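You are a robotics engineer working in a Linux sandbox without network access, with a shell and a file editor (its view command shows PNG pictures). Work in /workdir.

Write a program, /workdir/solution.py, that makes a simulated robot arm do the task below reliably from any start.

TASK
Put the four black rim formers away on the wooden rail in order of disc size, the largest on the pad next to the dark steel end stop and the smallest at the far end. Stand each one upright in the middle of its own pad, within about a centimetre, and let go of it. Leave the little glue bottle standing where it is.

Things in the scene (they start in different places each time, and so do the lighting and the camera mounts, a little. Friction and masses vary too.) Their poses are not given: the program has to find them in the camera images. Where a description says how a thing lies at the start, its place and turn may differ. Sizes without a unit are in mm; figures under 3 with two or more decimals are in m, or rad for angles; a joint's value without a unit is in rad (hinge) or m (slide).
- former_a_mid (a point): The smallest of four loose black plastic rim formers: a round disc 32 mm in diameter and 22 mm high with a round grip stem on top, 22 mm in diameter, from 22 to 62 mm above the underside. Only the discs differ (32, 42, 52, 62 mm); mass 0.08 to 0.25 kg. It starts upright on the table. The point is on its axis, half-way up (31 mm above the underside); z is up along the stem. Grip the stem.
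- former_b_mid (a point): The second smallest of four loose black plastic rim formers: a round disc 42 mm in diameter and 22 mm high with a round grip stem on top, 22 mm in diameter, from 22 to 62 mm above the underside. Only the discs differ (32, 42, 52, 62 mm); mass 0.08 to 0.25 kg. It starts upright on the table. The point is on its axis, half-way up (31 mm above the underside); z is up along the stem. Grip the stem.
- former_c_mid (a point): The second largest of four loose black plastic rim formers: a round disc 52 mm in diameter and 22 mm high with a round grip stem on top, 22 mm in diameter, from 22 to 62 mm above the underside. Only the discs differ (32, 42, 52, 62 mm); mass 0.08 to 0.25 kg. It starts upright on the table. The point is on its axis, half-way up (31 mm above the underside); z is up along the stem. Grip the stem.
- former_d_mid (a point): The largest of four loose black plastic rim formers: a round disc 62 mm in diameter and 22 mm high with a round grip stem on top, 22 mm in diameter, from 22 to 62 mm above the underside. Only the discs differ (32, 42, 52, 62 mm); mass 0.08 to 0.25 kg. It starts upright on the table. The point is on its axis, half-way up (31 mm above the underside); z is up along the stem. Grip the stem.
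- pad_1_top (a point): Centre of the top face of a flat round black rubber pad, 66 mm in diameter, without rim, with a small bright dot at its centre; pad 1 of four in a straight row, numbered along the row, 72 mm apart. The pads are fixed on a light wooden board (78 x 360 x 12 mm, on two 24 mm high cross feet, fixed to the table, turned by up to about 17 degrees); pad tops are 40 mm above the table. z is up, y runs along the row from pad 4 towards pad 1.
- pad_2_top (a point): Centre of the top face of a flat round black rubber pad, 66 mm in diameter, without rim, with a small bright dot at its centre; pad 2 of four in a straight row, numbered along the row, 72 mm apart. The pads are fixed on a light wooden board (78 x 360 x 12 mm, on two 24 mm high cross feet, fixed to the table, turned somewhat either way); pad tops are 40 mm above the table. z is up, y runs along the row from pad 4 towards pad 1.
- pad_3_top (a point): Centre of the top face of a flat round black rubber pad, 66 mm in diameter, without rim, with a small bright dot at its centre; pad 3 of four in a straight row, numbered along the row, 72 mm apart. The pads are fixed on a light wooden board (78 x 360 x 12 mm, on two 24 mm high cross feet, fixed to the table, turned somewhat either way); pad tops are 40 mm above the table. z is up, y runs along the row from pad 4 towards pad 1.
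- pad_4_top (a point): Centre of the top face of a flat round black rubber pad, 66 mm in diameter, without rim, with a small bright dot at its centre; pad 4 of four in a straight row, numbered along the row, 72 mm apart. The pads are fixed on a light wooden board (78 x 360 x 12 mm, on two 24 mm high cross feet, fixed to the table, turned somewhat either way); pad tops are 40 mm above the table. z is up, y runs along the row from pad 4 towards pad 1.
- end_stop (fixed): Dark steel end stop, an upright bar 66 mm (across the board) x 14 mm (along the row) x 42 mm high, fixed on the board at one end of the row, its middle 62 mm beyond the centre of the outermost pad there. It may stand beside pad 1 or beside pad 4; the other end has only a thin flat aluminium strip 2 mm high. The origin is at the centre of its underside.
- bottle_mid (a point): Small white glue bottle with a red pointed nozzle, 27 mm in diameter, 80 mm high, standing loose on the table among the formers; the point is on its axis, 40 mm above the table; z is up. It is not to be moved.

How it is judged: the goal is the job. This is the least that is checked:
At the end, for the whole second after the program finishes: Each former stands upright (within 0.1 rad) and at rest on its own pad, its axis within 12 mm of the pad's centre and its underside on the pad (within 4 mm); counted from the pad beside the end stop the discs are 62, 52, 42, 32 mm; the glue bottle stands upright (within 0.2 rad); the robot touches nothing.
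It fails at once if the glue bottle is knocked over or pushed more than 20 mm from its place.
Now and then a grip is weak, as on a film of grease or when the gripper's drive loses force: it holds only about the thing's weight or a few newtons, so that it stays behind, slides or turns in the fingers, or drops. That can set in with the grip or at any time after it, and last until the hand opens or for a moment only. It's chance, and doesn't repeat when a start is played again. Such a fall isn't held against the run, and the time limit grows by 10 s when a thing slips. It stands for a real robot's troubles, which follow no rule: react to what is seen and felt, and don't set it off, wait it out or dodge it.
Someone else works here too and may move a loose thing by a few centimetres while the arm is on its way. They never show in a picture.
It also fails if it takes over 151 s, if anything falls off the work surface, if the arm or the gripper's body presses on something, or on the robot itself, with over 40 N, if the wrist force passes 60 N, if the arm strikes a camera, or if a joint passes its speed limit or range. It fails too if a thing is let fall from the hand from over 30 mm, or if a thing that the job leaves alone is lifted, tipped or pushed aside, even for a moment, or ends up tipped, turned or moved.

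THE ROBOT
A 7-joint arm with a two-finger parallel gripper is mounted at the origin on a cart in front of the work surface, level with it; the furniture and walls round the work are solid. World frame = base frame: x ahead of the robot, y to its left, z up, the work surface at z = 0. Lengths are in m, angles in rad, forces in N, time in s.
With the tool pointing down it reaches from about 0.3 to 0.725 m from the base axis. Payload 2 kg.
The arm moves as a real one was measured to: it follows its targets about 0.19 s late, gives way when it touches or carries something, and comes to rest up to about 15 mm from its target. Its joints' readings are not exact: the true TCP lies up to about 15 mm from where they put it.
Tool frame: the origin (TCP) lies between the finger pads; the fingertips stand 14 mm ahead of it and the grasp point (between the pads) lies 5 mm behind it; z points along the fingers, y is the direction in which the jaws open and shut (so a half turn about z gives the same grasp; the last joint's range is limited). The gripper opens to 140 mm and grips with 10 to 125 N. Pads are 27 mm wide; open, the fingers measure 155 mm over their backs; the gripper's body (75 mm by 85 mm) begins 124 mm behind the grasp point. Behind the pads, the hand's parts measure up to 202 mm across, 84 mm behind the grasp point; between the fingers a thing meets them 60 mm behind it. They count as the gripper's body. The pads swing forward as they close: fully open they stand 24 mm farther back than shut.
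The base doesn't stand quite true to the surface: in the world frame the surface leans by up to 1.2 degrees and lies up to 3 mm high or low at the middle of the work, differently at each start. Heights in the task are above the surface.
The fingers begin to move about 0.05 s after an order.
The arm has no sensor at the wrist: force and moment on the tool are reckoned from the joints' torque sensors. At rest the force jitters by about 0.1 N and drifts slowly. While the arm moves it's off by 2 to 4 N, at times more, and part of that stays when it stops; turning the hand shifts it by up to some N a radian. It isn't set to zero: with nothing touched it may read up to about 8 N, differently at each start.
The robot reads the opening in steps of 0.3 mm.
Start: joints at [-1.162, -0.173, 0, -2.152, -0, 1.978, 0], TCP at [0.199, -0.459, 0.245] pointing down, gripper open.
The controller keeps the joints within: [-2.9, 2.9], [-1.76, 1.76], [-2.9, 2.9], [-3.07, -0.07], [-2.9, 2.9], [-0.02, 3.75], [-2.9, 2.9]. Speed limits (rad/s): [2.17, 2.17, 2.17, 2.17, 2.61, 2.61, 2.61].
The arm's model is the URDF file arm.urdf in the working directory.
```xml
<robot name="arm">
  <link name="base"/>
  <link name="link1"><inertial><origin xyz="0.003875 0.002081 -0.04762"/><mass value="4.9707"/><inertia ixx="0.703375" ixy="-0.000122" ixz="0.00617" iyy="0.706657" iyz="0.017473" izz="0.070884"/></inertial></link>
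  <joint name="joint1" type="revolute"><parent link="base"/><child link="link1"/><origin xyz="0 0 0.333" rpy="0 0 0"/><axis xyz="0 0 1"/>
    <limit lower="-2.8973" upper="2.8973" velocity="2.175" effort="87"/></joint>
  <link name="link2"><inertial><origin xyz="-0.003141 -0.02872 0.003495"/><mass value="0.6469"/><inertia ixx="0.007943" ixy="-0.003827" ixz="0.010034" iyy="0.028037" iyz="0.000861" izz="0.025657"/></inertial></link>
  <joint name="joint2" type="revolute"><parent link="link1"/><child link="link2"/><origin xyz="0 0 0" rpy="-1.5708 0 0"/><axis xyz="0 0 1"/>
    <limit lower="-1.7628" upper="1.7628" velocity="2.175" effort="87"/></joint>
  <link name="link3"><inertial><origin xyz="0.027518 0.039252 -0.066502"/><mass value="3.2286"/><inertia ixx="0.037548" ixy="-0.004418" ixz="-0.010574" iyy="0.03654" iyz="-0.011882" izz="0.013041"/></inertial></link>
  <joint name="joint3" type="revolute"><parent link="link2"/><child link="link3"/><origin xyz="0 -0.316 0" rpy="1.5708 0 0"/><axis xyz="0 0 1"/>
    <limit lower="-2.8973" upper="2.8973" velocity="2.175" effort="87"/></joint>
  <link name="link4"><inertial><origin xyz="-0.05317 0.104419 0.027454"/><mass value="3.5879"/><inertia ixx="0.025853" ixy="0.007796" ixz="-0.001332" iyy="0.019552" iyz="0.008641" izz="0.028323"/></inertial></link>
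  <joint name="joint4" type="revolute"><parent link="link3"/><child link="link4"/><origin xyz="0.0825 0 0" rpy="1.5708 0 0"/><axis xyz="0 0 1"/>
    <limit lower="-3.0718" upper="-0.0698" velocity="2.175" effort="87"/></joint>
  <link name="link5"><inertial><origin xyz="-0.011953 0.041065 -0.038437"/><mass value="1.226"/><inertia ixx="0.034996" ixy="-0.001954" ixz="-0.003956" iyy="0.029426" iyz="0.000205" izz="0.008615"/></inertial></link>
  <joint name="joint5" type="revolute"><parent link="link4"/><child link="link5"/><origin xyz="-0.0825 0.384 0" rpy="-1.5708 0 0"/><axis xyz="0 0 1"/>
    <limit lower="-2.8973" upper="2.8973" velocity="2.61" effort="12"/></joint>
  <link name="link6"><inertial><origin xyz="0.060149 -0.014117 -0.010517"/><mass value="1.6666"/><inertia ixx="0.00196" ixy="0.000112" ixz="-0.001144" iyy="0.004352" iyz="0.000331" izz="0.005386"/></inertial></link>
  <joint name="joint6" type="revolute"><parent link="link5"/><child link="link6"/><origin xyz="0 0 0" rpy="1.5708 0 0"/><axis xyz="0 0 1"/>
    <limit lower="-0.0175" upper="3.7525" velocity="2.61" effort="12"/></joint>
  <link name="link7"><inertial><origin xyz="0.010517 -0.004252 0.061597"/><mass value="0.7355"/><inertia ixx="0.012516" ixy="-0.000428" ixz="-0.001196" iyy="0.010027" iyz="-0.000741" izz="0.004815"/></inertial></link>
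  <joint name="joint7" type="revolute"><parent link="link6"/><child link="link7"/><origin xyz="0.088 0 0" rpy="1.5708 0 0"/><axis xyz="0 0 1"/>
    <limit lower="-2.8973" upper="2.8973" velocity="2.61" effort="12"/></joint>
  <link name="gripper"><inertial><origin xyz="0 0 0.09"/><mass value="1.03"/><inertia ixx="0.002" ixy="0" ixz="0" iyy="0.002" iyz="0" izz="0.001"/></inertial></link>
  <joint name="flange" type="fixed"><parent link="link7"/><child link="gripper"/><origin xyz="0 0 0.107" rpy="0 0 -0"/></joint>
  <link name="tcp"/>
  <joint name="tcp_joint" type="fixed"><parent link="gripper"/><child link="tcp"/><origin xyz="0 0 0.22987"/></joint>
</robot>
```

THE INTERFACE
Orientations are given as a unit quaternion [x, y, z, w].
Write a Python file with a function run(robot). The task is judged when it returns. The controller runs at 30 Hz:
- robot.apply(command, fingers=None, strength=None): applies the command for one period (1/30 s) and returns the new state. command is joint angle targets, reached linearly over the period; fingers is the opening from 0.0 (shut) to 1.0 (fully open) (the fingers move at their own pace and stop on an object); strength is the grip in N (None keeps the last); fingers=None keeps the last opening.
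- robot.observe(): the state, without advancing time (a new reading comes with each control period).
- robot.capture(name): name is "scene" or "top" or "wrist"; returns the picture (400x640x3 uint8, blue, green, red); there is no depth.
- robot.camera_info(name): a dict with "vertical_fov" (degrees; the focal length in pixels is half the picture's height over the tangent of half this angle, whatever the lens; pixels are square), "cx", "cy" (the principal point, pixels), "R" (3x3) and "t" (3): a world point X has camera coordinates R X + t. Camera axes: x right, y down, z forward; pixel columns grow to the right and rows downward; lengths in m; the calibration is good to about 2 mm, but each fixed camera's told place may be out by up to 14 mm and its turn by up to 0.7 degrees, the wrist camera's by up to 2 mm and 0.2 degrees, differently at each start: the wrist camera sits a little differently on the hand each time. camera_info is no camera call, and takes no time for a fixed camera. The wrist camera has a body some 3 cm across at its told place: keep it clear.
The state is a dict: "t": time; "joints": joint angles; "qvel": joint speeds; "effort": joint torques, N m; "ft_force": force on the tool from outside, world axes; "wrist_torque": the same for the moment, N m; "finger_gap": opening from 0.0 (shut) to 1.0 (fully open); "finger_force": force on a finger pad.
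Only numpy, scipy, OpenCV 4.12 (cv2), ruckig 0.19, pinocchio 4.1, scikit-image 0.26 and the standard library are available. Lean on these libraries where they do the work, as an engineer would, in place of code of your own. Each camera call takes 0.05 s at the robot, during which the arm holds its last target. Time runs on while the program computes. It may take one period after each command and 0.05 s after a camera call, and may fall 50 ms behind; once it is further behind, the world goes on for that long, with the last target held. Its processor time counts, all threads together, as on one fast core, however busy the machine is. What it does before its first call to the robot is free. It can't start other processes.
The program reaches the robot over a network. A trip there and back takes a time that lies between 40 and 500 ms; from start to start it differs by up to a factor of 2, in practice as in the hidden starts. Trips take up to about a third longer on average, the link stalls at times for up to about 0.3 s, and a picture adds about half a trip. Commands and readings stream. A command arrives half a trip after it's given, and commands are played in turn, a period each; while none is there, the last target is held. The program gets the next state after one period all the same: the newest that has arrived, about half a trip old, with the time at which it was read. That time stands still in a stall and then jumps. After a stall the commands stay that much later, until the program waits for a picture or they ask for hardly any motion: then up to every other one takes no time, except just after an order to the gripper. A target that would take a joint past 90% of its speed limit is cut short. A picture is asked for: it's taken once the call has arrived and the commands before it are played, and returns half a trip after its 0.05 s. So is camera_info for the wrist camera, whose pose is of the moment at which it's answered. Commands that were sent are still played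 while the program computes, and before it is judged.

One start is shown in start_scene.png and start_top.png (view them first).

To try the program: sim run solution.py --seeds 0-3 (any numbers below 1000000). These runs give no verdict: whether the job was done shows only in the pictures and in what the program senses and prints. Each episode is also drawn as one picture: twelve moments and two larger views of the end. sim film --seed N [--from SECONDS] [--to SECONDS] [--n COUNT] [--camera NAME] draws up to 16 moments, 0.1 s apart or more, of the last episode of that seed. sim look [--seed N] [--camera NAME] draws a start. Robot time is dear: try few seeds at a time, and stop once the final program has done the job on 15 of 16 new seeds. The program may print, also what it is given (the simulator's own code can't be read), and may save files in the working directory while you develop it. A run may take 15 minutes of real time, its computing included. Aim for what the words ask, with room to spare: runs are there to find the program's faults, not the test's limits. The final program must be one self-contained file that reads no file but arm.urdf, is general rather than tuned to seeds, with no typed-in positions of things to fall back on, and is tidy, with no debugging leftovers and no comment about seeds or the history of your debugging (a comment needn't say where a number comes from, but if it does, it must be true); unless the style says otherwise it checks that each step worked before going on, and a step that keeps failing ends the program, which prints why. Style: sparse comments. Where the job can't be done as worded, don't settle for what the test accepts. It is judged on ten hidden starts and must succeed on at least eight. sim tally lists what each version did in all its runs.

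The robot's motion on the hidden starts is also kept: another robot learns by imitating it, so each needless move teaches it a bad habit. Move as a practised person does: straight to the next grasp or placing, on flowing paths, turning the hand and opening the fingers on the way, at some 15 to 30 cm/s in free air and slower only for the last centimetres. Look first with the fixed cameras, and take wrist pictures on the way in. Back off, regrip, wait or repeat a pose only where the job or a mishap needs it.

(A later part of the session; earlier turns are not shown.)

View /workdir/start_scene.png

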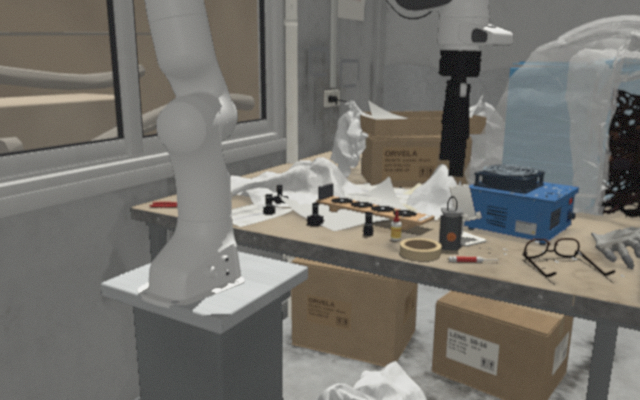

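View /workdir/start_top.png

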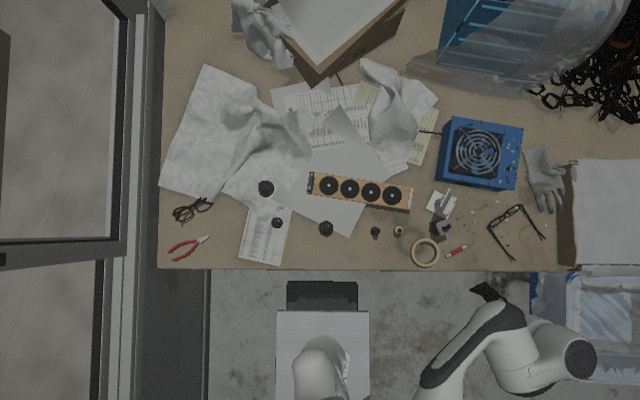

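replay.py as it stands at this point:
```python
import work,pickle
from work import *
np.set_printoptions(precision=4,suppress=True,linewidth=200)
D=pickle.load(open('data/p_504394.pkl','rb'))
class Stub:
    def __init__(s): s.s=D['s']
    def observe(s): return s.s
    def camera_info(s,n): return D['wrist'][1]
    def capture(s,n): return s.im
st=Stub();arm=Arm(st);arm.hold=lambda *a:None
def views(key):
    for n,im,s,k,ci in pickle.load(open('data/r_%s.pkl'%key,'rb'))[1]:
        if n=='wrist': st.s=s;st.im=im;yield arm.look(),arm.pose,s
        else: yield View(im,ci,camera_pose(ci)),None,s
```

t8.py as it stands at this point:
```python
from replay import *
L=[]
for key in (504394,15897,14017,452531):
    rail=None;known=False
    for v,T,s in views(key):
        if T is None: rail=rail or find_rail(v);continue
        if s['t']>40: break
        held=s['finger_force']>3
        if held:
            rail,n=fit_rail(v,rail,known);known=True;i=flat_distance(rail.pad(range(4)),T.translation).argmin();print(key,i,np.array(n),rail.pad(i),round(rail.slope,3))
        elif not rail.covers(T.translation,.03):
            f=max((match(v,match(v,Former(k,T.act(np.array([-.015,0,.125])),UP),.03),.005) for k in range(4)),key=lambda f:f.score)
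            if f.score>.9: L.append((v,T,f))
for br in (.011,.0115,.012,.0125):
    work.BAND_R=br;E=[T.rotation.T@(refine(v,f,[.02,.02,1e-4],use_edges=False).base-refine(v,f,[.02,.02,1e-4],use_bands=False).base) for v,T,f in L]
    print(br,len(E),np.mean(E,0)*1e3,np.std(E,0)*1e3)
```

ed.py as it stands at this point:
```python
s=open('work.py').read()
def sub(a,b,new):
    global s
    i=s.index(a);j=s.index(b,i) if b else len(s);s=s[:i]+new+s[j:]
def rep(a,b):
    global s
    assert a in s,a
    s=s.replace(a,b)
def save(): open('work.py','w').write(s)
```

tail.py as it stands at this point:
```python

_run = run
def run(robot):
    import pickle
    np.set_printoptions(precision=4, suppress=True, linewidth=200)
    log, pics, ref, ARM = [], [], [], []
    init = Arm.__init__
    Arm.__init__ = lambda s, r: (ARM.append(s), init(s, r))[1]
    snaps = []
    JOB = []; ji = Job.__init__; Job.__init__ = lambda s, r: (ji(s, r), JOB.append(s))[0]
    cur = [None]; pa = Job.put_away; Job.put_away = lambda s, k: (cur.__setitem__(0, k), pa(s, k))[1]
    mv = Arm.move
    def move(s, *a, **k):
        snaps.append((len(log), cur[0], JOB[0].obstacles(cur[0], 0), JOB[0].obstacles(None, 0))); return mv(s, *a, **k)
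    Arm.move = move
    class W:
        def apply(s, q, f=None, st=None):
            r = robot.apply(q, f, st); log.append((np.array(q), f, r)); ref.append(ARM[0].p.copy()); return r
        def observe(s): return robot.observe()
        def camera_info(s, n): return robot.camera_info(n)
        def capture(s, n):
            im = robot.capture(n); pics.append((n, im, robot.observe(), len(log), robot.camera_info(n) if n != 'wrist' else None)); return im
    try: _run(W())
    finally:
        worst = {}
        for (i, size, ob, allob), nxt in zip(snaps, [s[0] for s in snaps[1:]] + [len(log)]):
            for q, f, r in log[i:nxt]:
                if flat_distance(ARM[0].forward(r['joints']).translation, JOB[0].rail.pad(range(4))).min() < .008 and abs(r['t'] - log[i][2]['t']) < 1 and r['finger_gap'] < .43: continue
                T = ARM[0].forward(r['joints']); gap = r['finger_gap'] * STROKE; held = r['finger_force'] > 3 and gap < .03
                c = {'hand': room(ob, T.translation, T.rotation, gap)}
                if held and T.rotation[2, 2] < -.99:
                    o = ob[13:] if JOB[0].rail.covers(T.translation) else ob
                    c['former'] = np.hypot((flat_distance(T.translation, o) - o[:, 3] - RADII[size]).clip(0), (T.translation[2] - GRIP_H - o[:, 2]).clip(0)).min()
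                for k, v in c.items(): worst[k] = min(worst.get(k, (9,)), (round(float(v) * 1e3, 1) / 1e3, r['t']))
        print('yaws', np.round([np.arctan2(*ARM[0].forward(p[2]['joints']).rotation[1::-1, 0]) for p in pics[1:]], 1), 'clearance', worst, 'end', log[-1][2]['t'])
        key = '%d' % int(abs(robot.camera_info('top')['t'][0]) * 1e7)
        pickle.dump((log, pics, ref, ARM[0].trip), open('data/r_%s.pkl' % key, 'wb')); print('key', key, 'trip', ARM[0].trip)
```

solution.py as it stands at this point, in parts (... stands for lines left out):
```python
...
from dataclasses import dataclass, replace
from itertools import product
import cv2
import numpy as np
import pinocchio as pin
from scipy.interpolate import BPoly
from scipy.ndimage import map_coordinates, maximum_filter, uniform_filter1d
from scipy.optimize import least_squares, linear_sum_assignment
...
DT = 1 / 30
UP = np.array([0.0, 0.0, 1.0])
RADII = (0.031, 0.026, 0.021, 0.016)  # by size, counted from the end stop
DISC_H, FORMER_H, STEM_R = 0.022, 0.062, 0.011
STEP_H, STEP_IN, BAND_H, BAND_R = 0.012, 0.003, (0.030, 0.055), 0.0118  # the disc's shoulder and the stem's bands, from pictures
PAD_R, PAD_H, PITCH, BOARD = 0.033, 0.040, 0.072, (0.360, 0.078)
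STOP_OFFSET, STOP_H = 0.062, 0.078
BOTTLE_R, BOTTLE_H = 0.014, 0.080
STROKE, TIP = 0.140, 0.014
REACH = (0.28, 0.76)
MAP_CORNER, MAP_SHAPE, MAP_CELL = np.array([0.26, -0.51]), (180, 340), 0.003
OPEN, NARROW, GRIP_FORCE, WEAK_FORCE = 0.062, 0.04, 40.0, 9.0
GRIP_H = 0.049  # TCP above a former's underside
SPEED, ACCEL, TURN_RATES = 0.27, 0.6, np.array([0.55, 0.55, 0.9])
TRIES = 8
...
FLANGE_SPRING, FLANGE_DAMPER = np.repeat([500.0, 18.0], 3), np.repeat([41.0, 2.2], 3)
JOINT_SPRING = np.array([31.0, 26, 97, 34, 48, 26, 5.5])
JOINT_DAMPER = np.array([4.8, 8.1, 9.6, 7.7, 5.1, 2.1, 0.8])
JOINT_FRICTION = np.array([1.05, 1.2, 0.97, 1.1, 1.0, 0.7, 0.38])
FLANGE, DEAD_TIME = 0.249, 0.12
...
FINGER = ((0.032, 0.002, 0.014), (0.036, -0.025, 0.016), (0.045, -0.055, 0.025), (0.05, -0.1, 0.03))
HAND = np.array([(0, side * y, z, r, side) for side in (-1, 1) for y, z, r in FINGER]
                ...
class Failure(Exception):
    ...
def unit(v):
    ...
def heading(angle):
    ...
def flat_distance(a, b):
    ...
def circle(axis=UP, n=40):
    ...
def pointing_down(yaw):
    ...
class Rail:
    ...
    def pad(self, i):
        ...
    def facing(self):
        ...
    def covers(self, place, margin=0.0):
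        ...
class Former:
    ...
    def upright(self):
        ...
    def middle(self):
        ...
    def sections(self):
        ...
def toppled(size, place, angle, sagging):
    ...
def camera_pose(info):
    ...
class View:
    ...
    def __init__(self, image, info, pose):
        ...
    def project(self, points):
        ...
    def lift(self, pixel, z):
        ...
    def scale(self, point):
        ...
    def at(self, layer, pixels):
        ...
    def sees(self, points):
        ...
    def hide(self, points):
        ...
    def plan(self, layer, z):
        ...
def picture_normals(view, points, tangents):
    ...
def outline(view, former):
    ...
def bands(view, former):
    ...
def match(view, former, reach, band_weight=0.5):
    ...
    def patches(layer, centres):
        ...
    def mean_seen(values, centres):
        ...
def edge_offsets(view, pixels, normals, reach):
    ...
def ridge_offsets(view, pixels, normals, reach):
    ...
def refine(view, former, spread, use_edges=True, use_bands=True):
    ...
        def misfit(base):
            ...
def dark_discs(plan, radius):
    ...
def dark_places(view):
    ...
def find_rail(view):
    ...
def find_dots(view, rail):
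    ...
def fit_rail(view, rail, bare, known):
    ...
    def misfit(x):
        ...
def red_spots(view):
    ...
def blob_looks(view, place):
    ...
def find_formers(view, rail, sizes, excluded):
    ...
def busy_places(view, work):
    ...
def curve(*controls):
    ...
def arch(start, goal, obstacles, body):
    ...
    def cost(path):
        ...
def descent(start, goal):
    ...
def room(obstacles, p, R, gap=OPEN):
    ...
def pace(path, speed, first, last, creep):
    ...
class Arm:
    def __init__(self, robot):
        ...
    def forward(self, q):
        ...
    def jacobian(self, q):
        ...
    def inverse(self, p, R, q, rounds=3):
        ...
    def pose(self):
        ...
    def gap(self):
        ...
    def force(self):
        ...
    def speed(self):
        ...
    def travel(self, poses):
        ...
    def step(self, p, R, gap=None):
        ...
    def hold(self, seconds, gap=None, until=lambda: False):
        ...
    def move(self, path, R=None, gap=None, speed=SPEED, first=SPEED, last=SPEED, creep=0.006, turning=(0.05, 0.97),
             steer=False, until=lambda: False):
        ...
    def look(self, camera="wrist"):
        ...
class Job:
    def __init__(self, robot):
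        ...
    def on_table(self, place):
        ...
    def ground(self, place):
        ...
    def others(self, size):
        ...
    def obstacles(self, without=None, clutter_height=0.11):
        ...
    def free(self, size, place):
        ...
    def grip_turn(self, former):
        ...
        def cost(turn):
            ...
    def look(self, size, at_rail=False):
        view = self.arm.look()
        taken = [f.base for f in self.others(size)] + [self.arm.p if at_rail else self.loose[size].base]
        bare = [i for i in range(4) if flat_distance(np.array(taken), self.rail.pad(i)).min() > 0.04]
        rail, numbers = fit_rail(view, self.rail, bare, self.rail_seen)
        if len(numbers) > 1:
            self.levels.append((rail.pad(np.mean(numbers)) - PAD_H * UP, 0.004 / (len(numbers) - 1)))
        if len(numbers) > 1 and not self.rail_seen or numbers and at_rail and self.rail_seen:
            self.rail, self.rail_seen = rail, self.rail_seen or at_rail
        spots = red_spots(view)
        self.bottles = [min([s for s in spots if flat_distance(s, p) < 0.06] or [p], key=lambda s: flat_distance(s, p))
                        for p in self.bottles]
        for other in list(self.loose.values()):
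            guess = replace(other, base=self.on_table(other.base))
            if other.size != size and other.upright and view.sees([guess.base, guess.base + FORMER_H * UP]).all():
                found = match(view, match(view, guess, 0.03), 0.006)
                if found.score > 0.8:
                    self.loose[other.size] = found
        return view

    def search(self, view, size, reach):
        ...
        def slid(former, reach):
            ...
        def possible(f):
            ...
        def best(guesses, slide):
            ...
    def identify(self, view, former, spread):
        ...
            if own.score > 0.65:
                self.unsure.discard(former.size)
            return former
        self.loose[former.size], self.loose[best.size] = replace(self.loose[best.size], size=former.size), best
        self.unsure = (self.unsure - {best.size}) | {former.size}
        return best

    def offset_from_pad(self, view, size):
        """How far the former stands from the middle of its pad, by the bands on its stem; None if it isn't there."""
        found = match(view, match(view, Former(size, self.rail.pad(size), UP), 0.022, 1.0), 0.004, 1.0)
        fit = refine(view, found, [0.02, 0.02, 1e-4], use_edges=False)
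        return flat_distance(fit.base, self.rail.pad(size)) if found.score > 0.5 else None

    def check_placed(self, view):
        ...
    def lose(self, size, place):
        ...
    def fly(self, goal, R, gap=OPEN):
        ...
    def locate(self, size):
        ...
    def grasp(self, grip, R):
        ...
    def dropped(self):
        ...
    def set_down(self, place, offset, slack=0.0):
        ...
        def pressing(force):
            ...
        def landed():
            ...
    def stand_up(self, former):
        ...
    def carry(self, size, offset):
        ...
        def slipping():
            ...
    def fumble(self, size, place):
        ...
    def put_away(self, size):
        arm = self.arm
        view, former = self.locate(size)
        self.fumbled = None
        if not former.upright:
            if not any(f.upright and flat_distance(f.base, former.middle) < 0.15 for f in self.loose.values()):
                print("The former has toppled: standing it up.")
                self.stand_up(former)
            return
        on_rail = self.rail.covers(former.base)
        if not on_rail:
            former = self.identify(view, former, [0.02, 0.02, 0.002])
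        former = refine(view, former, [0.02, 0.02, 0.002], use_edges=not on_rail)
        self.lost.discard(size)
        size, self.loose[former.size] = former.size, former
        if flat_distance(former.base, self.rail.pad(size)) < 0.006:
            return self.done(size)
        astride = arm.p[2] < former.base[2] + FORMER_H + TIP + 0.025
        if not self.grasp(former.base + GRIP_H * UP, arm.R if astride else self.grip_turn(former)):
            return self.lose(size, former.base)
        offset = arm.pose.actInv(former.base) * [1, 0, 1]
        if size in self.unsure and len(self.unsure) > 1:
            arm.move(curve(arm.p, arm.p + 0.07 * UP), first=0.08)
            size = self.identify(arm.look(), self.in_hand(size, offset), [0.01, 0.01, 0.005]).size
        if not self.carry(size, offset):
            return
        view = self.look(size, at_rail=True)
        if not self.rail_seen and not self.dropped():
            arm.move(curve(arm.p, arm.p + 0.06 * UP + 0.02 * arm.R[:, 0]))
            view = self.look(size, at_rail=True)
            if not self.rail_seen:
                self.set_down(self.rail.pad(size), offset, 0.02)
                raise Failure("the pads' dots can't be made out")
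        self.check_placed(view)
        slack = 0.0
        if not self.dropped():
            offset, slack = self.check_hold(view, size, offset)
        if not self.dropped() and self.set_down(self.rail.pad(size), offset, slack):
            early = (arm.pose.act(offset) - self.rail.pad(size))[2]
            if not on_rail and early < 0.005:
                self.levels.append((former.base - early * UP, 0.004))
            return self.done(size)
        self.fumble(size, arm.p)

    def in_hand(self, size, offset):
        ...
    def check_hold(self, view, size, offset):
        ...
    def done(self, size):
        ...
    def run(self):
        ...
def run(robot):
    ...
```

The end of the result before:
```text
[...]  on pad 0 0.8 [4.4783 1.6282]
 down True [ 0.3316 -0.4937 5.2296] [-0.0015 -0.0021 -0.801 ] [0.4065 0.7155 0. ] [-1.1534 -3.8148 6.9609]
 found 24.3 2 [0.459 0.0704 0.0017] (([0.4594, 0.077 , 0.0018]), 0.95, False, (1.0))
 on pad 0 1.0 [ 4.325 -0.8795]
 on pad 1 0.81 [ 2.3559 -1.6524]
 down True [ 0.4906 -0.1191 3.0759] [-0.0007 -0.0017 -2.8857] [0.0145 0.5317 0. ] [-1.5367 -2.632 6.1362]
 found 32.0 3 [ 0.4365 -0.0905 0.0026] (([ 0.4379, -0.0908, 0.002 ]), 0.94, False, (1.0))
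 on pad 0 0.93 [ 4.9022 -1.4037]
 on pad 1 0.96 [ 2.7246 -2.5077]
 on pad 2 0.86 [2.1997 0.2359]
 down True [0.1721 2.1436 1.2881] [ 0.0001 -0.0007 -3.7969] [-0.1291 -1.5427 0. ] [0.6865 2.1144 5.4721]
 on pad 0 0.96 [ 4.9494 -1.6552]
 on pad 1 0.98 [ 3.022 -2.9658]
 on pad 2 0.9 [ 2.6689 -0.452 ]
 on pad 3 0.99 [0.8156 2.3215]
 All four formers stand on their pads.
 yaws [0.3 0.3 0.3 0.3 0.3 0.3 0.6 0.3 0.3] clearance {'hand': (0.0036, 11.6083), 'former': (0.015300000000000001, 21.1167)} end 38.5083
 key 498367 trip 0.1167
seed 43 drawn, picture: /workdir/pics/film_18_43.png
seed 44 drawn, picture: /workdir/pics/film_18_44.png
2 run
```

```bash
cd /workdir; cat > t8.py <<'E'
from replay import *
for key,truth in ((504394,.004),(268503,-.001),(359025,.0),(479237,.0005),(498367,-.003),(75291,.002),(452531,0)):
    for v,T,s in views(key):
        if T is None: continue
        f=max((match(v,match(v,Former(0,T.act(np.array([-.015,0,.125])),UP),.045),.005) for k in range(1)),key=lambda f:f.score)
        a=refine(v,f,[.02,.02,.03]);b=refine(v,f,[.02,.02,.03],use_bands=False);print(key,truth,a.base[2].round(4),b.base[2].round(4),round(a.score,2));break
E
python t8.py
```

```text
504394 0.004 0.0041 0.004 0.97
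268503 -0.001 0.0021 0.0027 0.85
359025 0.0 0.0001 0.0004 0.9
479237 0.0005 0.0038 0.0038 0.95
498367 -0.003 -0.0015 -0.0017 0.93
75291 0.002 0.0024 0.0022 0.95
452531 0 0.0043 0.0043 0.92
```

```bash
cd /workdir; python - <<'E'
from ed import *
rep('''            self.levels.append((rail.pad(np.mean(numbers)) - PAD_H * UP, 0.004 / (len(numbers) - 1)))
''','''            middle = rail.pad(np.mean(numbers))
            error = (0.002 + 0.04 * flat_distance(middle, self.arm.p)) / (len(numbers) - 1)
            self.levels.append((middle - PAD_H * UP, error))
''')
rep('''            former = self.identify(view, former, [0.02, 0.02, 0.002])
''','''            former = self.gauge(view, self.identify(view, former, [0.02, 0.02, 0.002]))
''')
rep("    def offset_from_pad(",'''    def gauge(self, view, former):
        """The largest disc, seen whole, tells the table's height by its size in the picture."""
        fit = refine(view, former, [0.02, 0.02, 0.03])
        if former.size == 0 and not former.buried and fit.score > 0.8:
            self.levels.append((fit.base, 0.003))
            return replace(fit, base=self.on_table(fit.base))
        return former

    def offset_from_pad(''')
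save()
s=open('tail.py').read()
s=s.replace(" and abs(r['t'] - log[i][2]['t']) < 1 and r['finger_gap'] < .43: continue"," and (r['finger_force'] < 3 or abs(r['t'] - log[i][2]['t']) < .6): continue")
s=s.replace("            r = robot.apply(q, f, st);","""            if inj[0] > 0:
                inj[0] -= 1
                if f is None: f = 0.0 if inj[0] == 0 else None
                else: inj[0] = 0
            elif cur[0] in DROP and log[-1][2]['finger_force'] > 20 and flat_distance(ARM[0].p, JOB[0].rail.pad(cur[0])) < DROP[cur[0]]:
                del DROP[cur[0]]; f = 0.2; inj[0] = 6; print('INJECT', cur[0], log[-1][2]['t'], ARM[0].p)
            r = robot.apply(q, f, st);""").replace("    snaps = []","    snaps = []; inj = [0]").replace("_run = run","_run = run\nDROP = {}")
open('tail.py','w').write(s)
E
cat > drop.sh <<'E'
cat work.py tail.py | sed "s/^DROP = {}/DROP = $2/" > drop.py; sim run drop.py --seeds $1 | tee -a drops.log | grep -Ev '^    (rail|sizes|grip|held|  on pad)|printed' | sed -E 's/np.float64//g; s/array//g; s/ +/ /g; s/\(forces.*limit\)//'
E
bash drop.sh 44 '{0:0.15,1:0.005,2:0.07,3:0.12}'
```

```text
seed 44: stopped at 0.59 s: the program stopped with an error, or used up its computing time (0.59 s)
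 peaks : {'wrist_N': 0.06, 'joint_speed': 0.0}
 Traceback (most recent call last):
 File "/workdir/drop.py", line 1043, in run
 try: _run(W())
 ~~~~^^^^^
 File "/workdir/drop.py", line 1011, in run
 Job(robot).run()
 ~~~~~~~~~~~~~~^^
 File "/workdir/drop.py", line 1002, in run
 self.put_away(size)
 ~~~~~~~~~~~~~^^^^^^
 File "/workdir/drop.py", line 1025, in <lambda>
 cur = [None]; pa = Job.put_away; Job.put_away = lambda s, k: (cur.__setitem__(0, k), pa(s, k))[1]
 ~~^^^^^^
 File "/workdir/drop.py", line 931, in put_away
 view, former = self.locate(size)
 ~~~~~~~~~~~^^^^^^
 File "/workdir/drop.py", line 797, in locate
 self.fly(hover, R)
 ~~~~~~~~^^^^^^^^^^
 File "/workdir/drop.py", line 779, in fly
 arm.move(np.vstack([arm.p, path]), R, gap, first=0.08 if low else SPEED, turning=(lead_in, 0.98))
 ~~~~~~~~^^^^^^^^^^^^^^^^^^^^^^^^^^^^^^^^^^^^^^^^^^^^^^^^^^^^^^^^^^^^^^^^^^^^^^^^^^^^^^^^^^^^^^^^^
 File "/workdir/drop.py", line 1028, in move
 snaps.append((len(log), cur[0], JOB[0].obstacles(cur[0], 0), JOB[0].obstacles(None, 0))); return mv(s, *a, **k)
 ~~^^^^^^^^^^^^
 File "/workdir/drop.py", line 577, in move
 self.step(p, start @ pin.exp3(turn * u * u * (3 - 2 * u)), None if i else gap)
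 ~~~~~~~~~^^^^^^^^^^^^^^^^^^^^^^^^^^^^^^^^^^^^^^^^^^^^^^^^^^^^^^^^^^^^^^^^^^^^^
 File "/workdir/drop.py", line 551, in step
 self.state = self.robot.apply(target, None if gap is None else gap / STROKE, GRIP_FORCE)
 ~~~~~~~~~~~~~~~~^^^^^^^^^^^^^^^^^^^^^^^^^^^^^^^^^^^^^^^^^^^^^^^^^^^^^^^^^^^
 File "/workdir/drop.py", line 1036, in apply
 elif cur[0] in DROP and log[-1][2]['finger_force'] > 20 and flat_distance(ARM[0].p, JOB[0].rail.pad(cur[0])) < DROP[cur[0]]:
 ~~~^^^^
 IndexError: list index out of range
 
 During handling of the above exception, another exception occurred:
 
 Traceback (most recent call last):
 File "/workdir/drop.py", line 1055, in run
 print('yaws', np.round([np.arctan2(*ARM[0].forward(p[2]['joints']).rotation[1::-1, 0]) for p in pics[1:]], 1), 'clearance', worst, 'end', log[-1][2]['t'])
 ~~~^^^^
 IndexError: list index out of range
1 run
```

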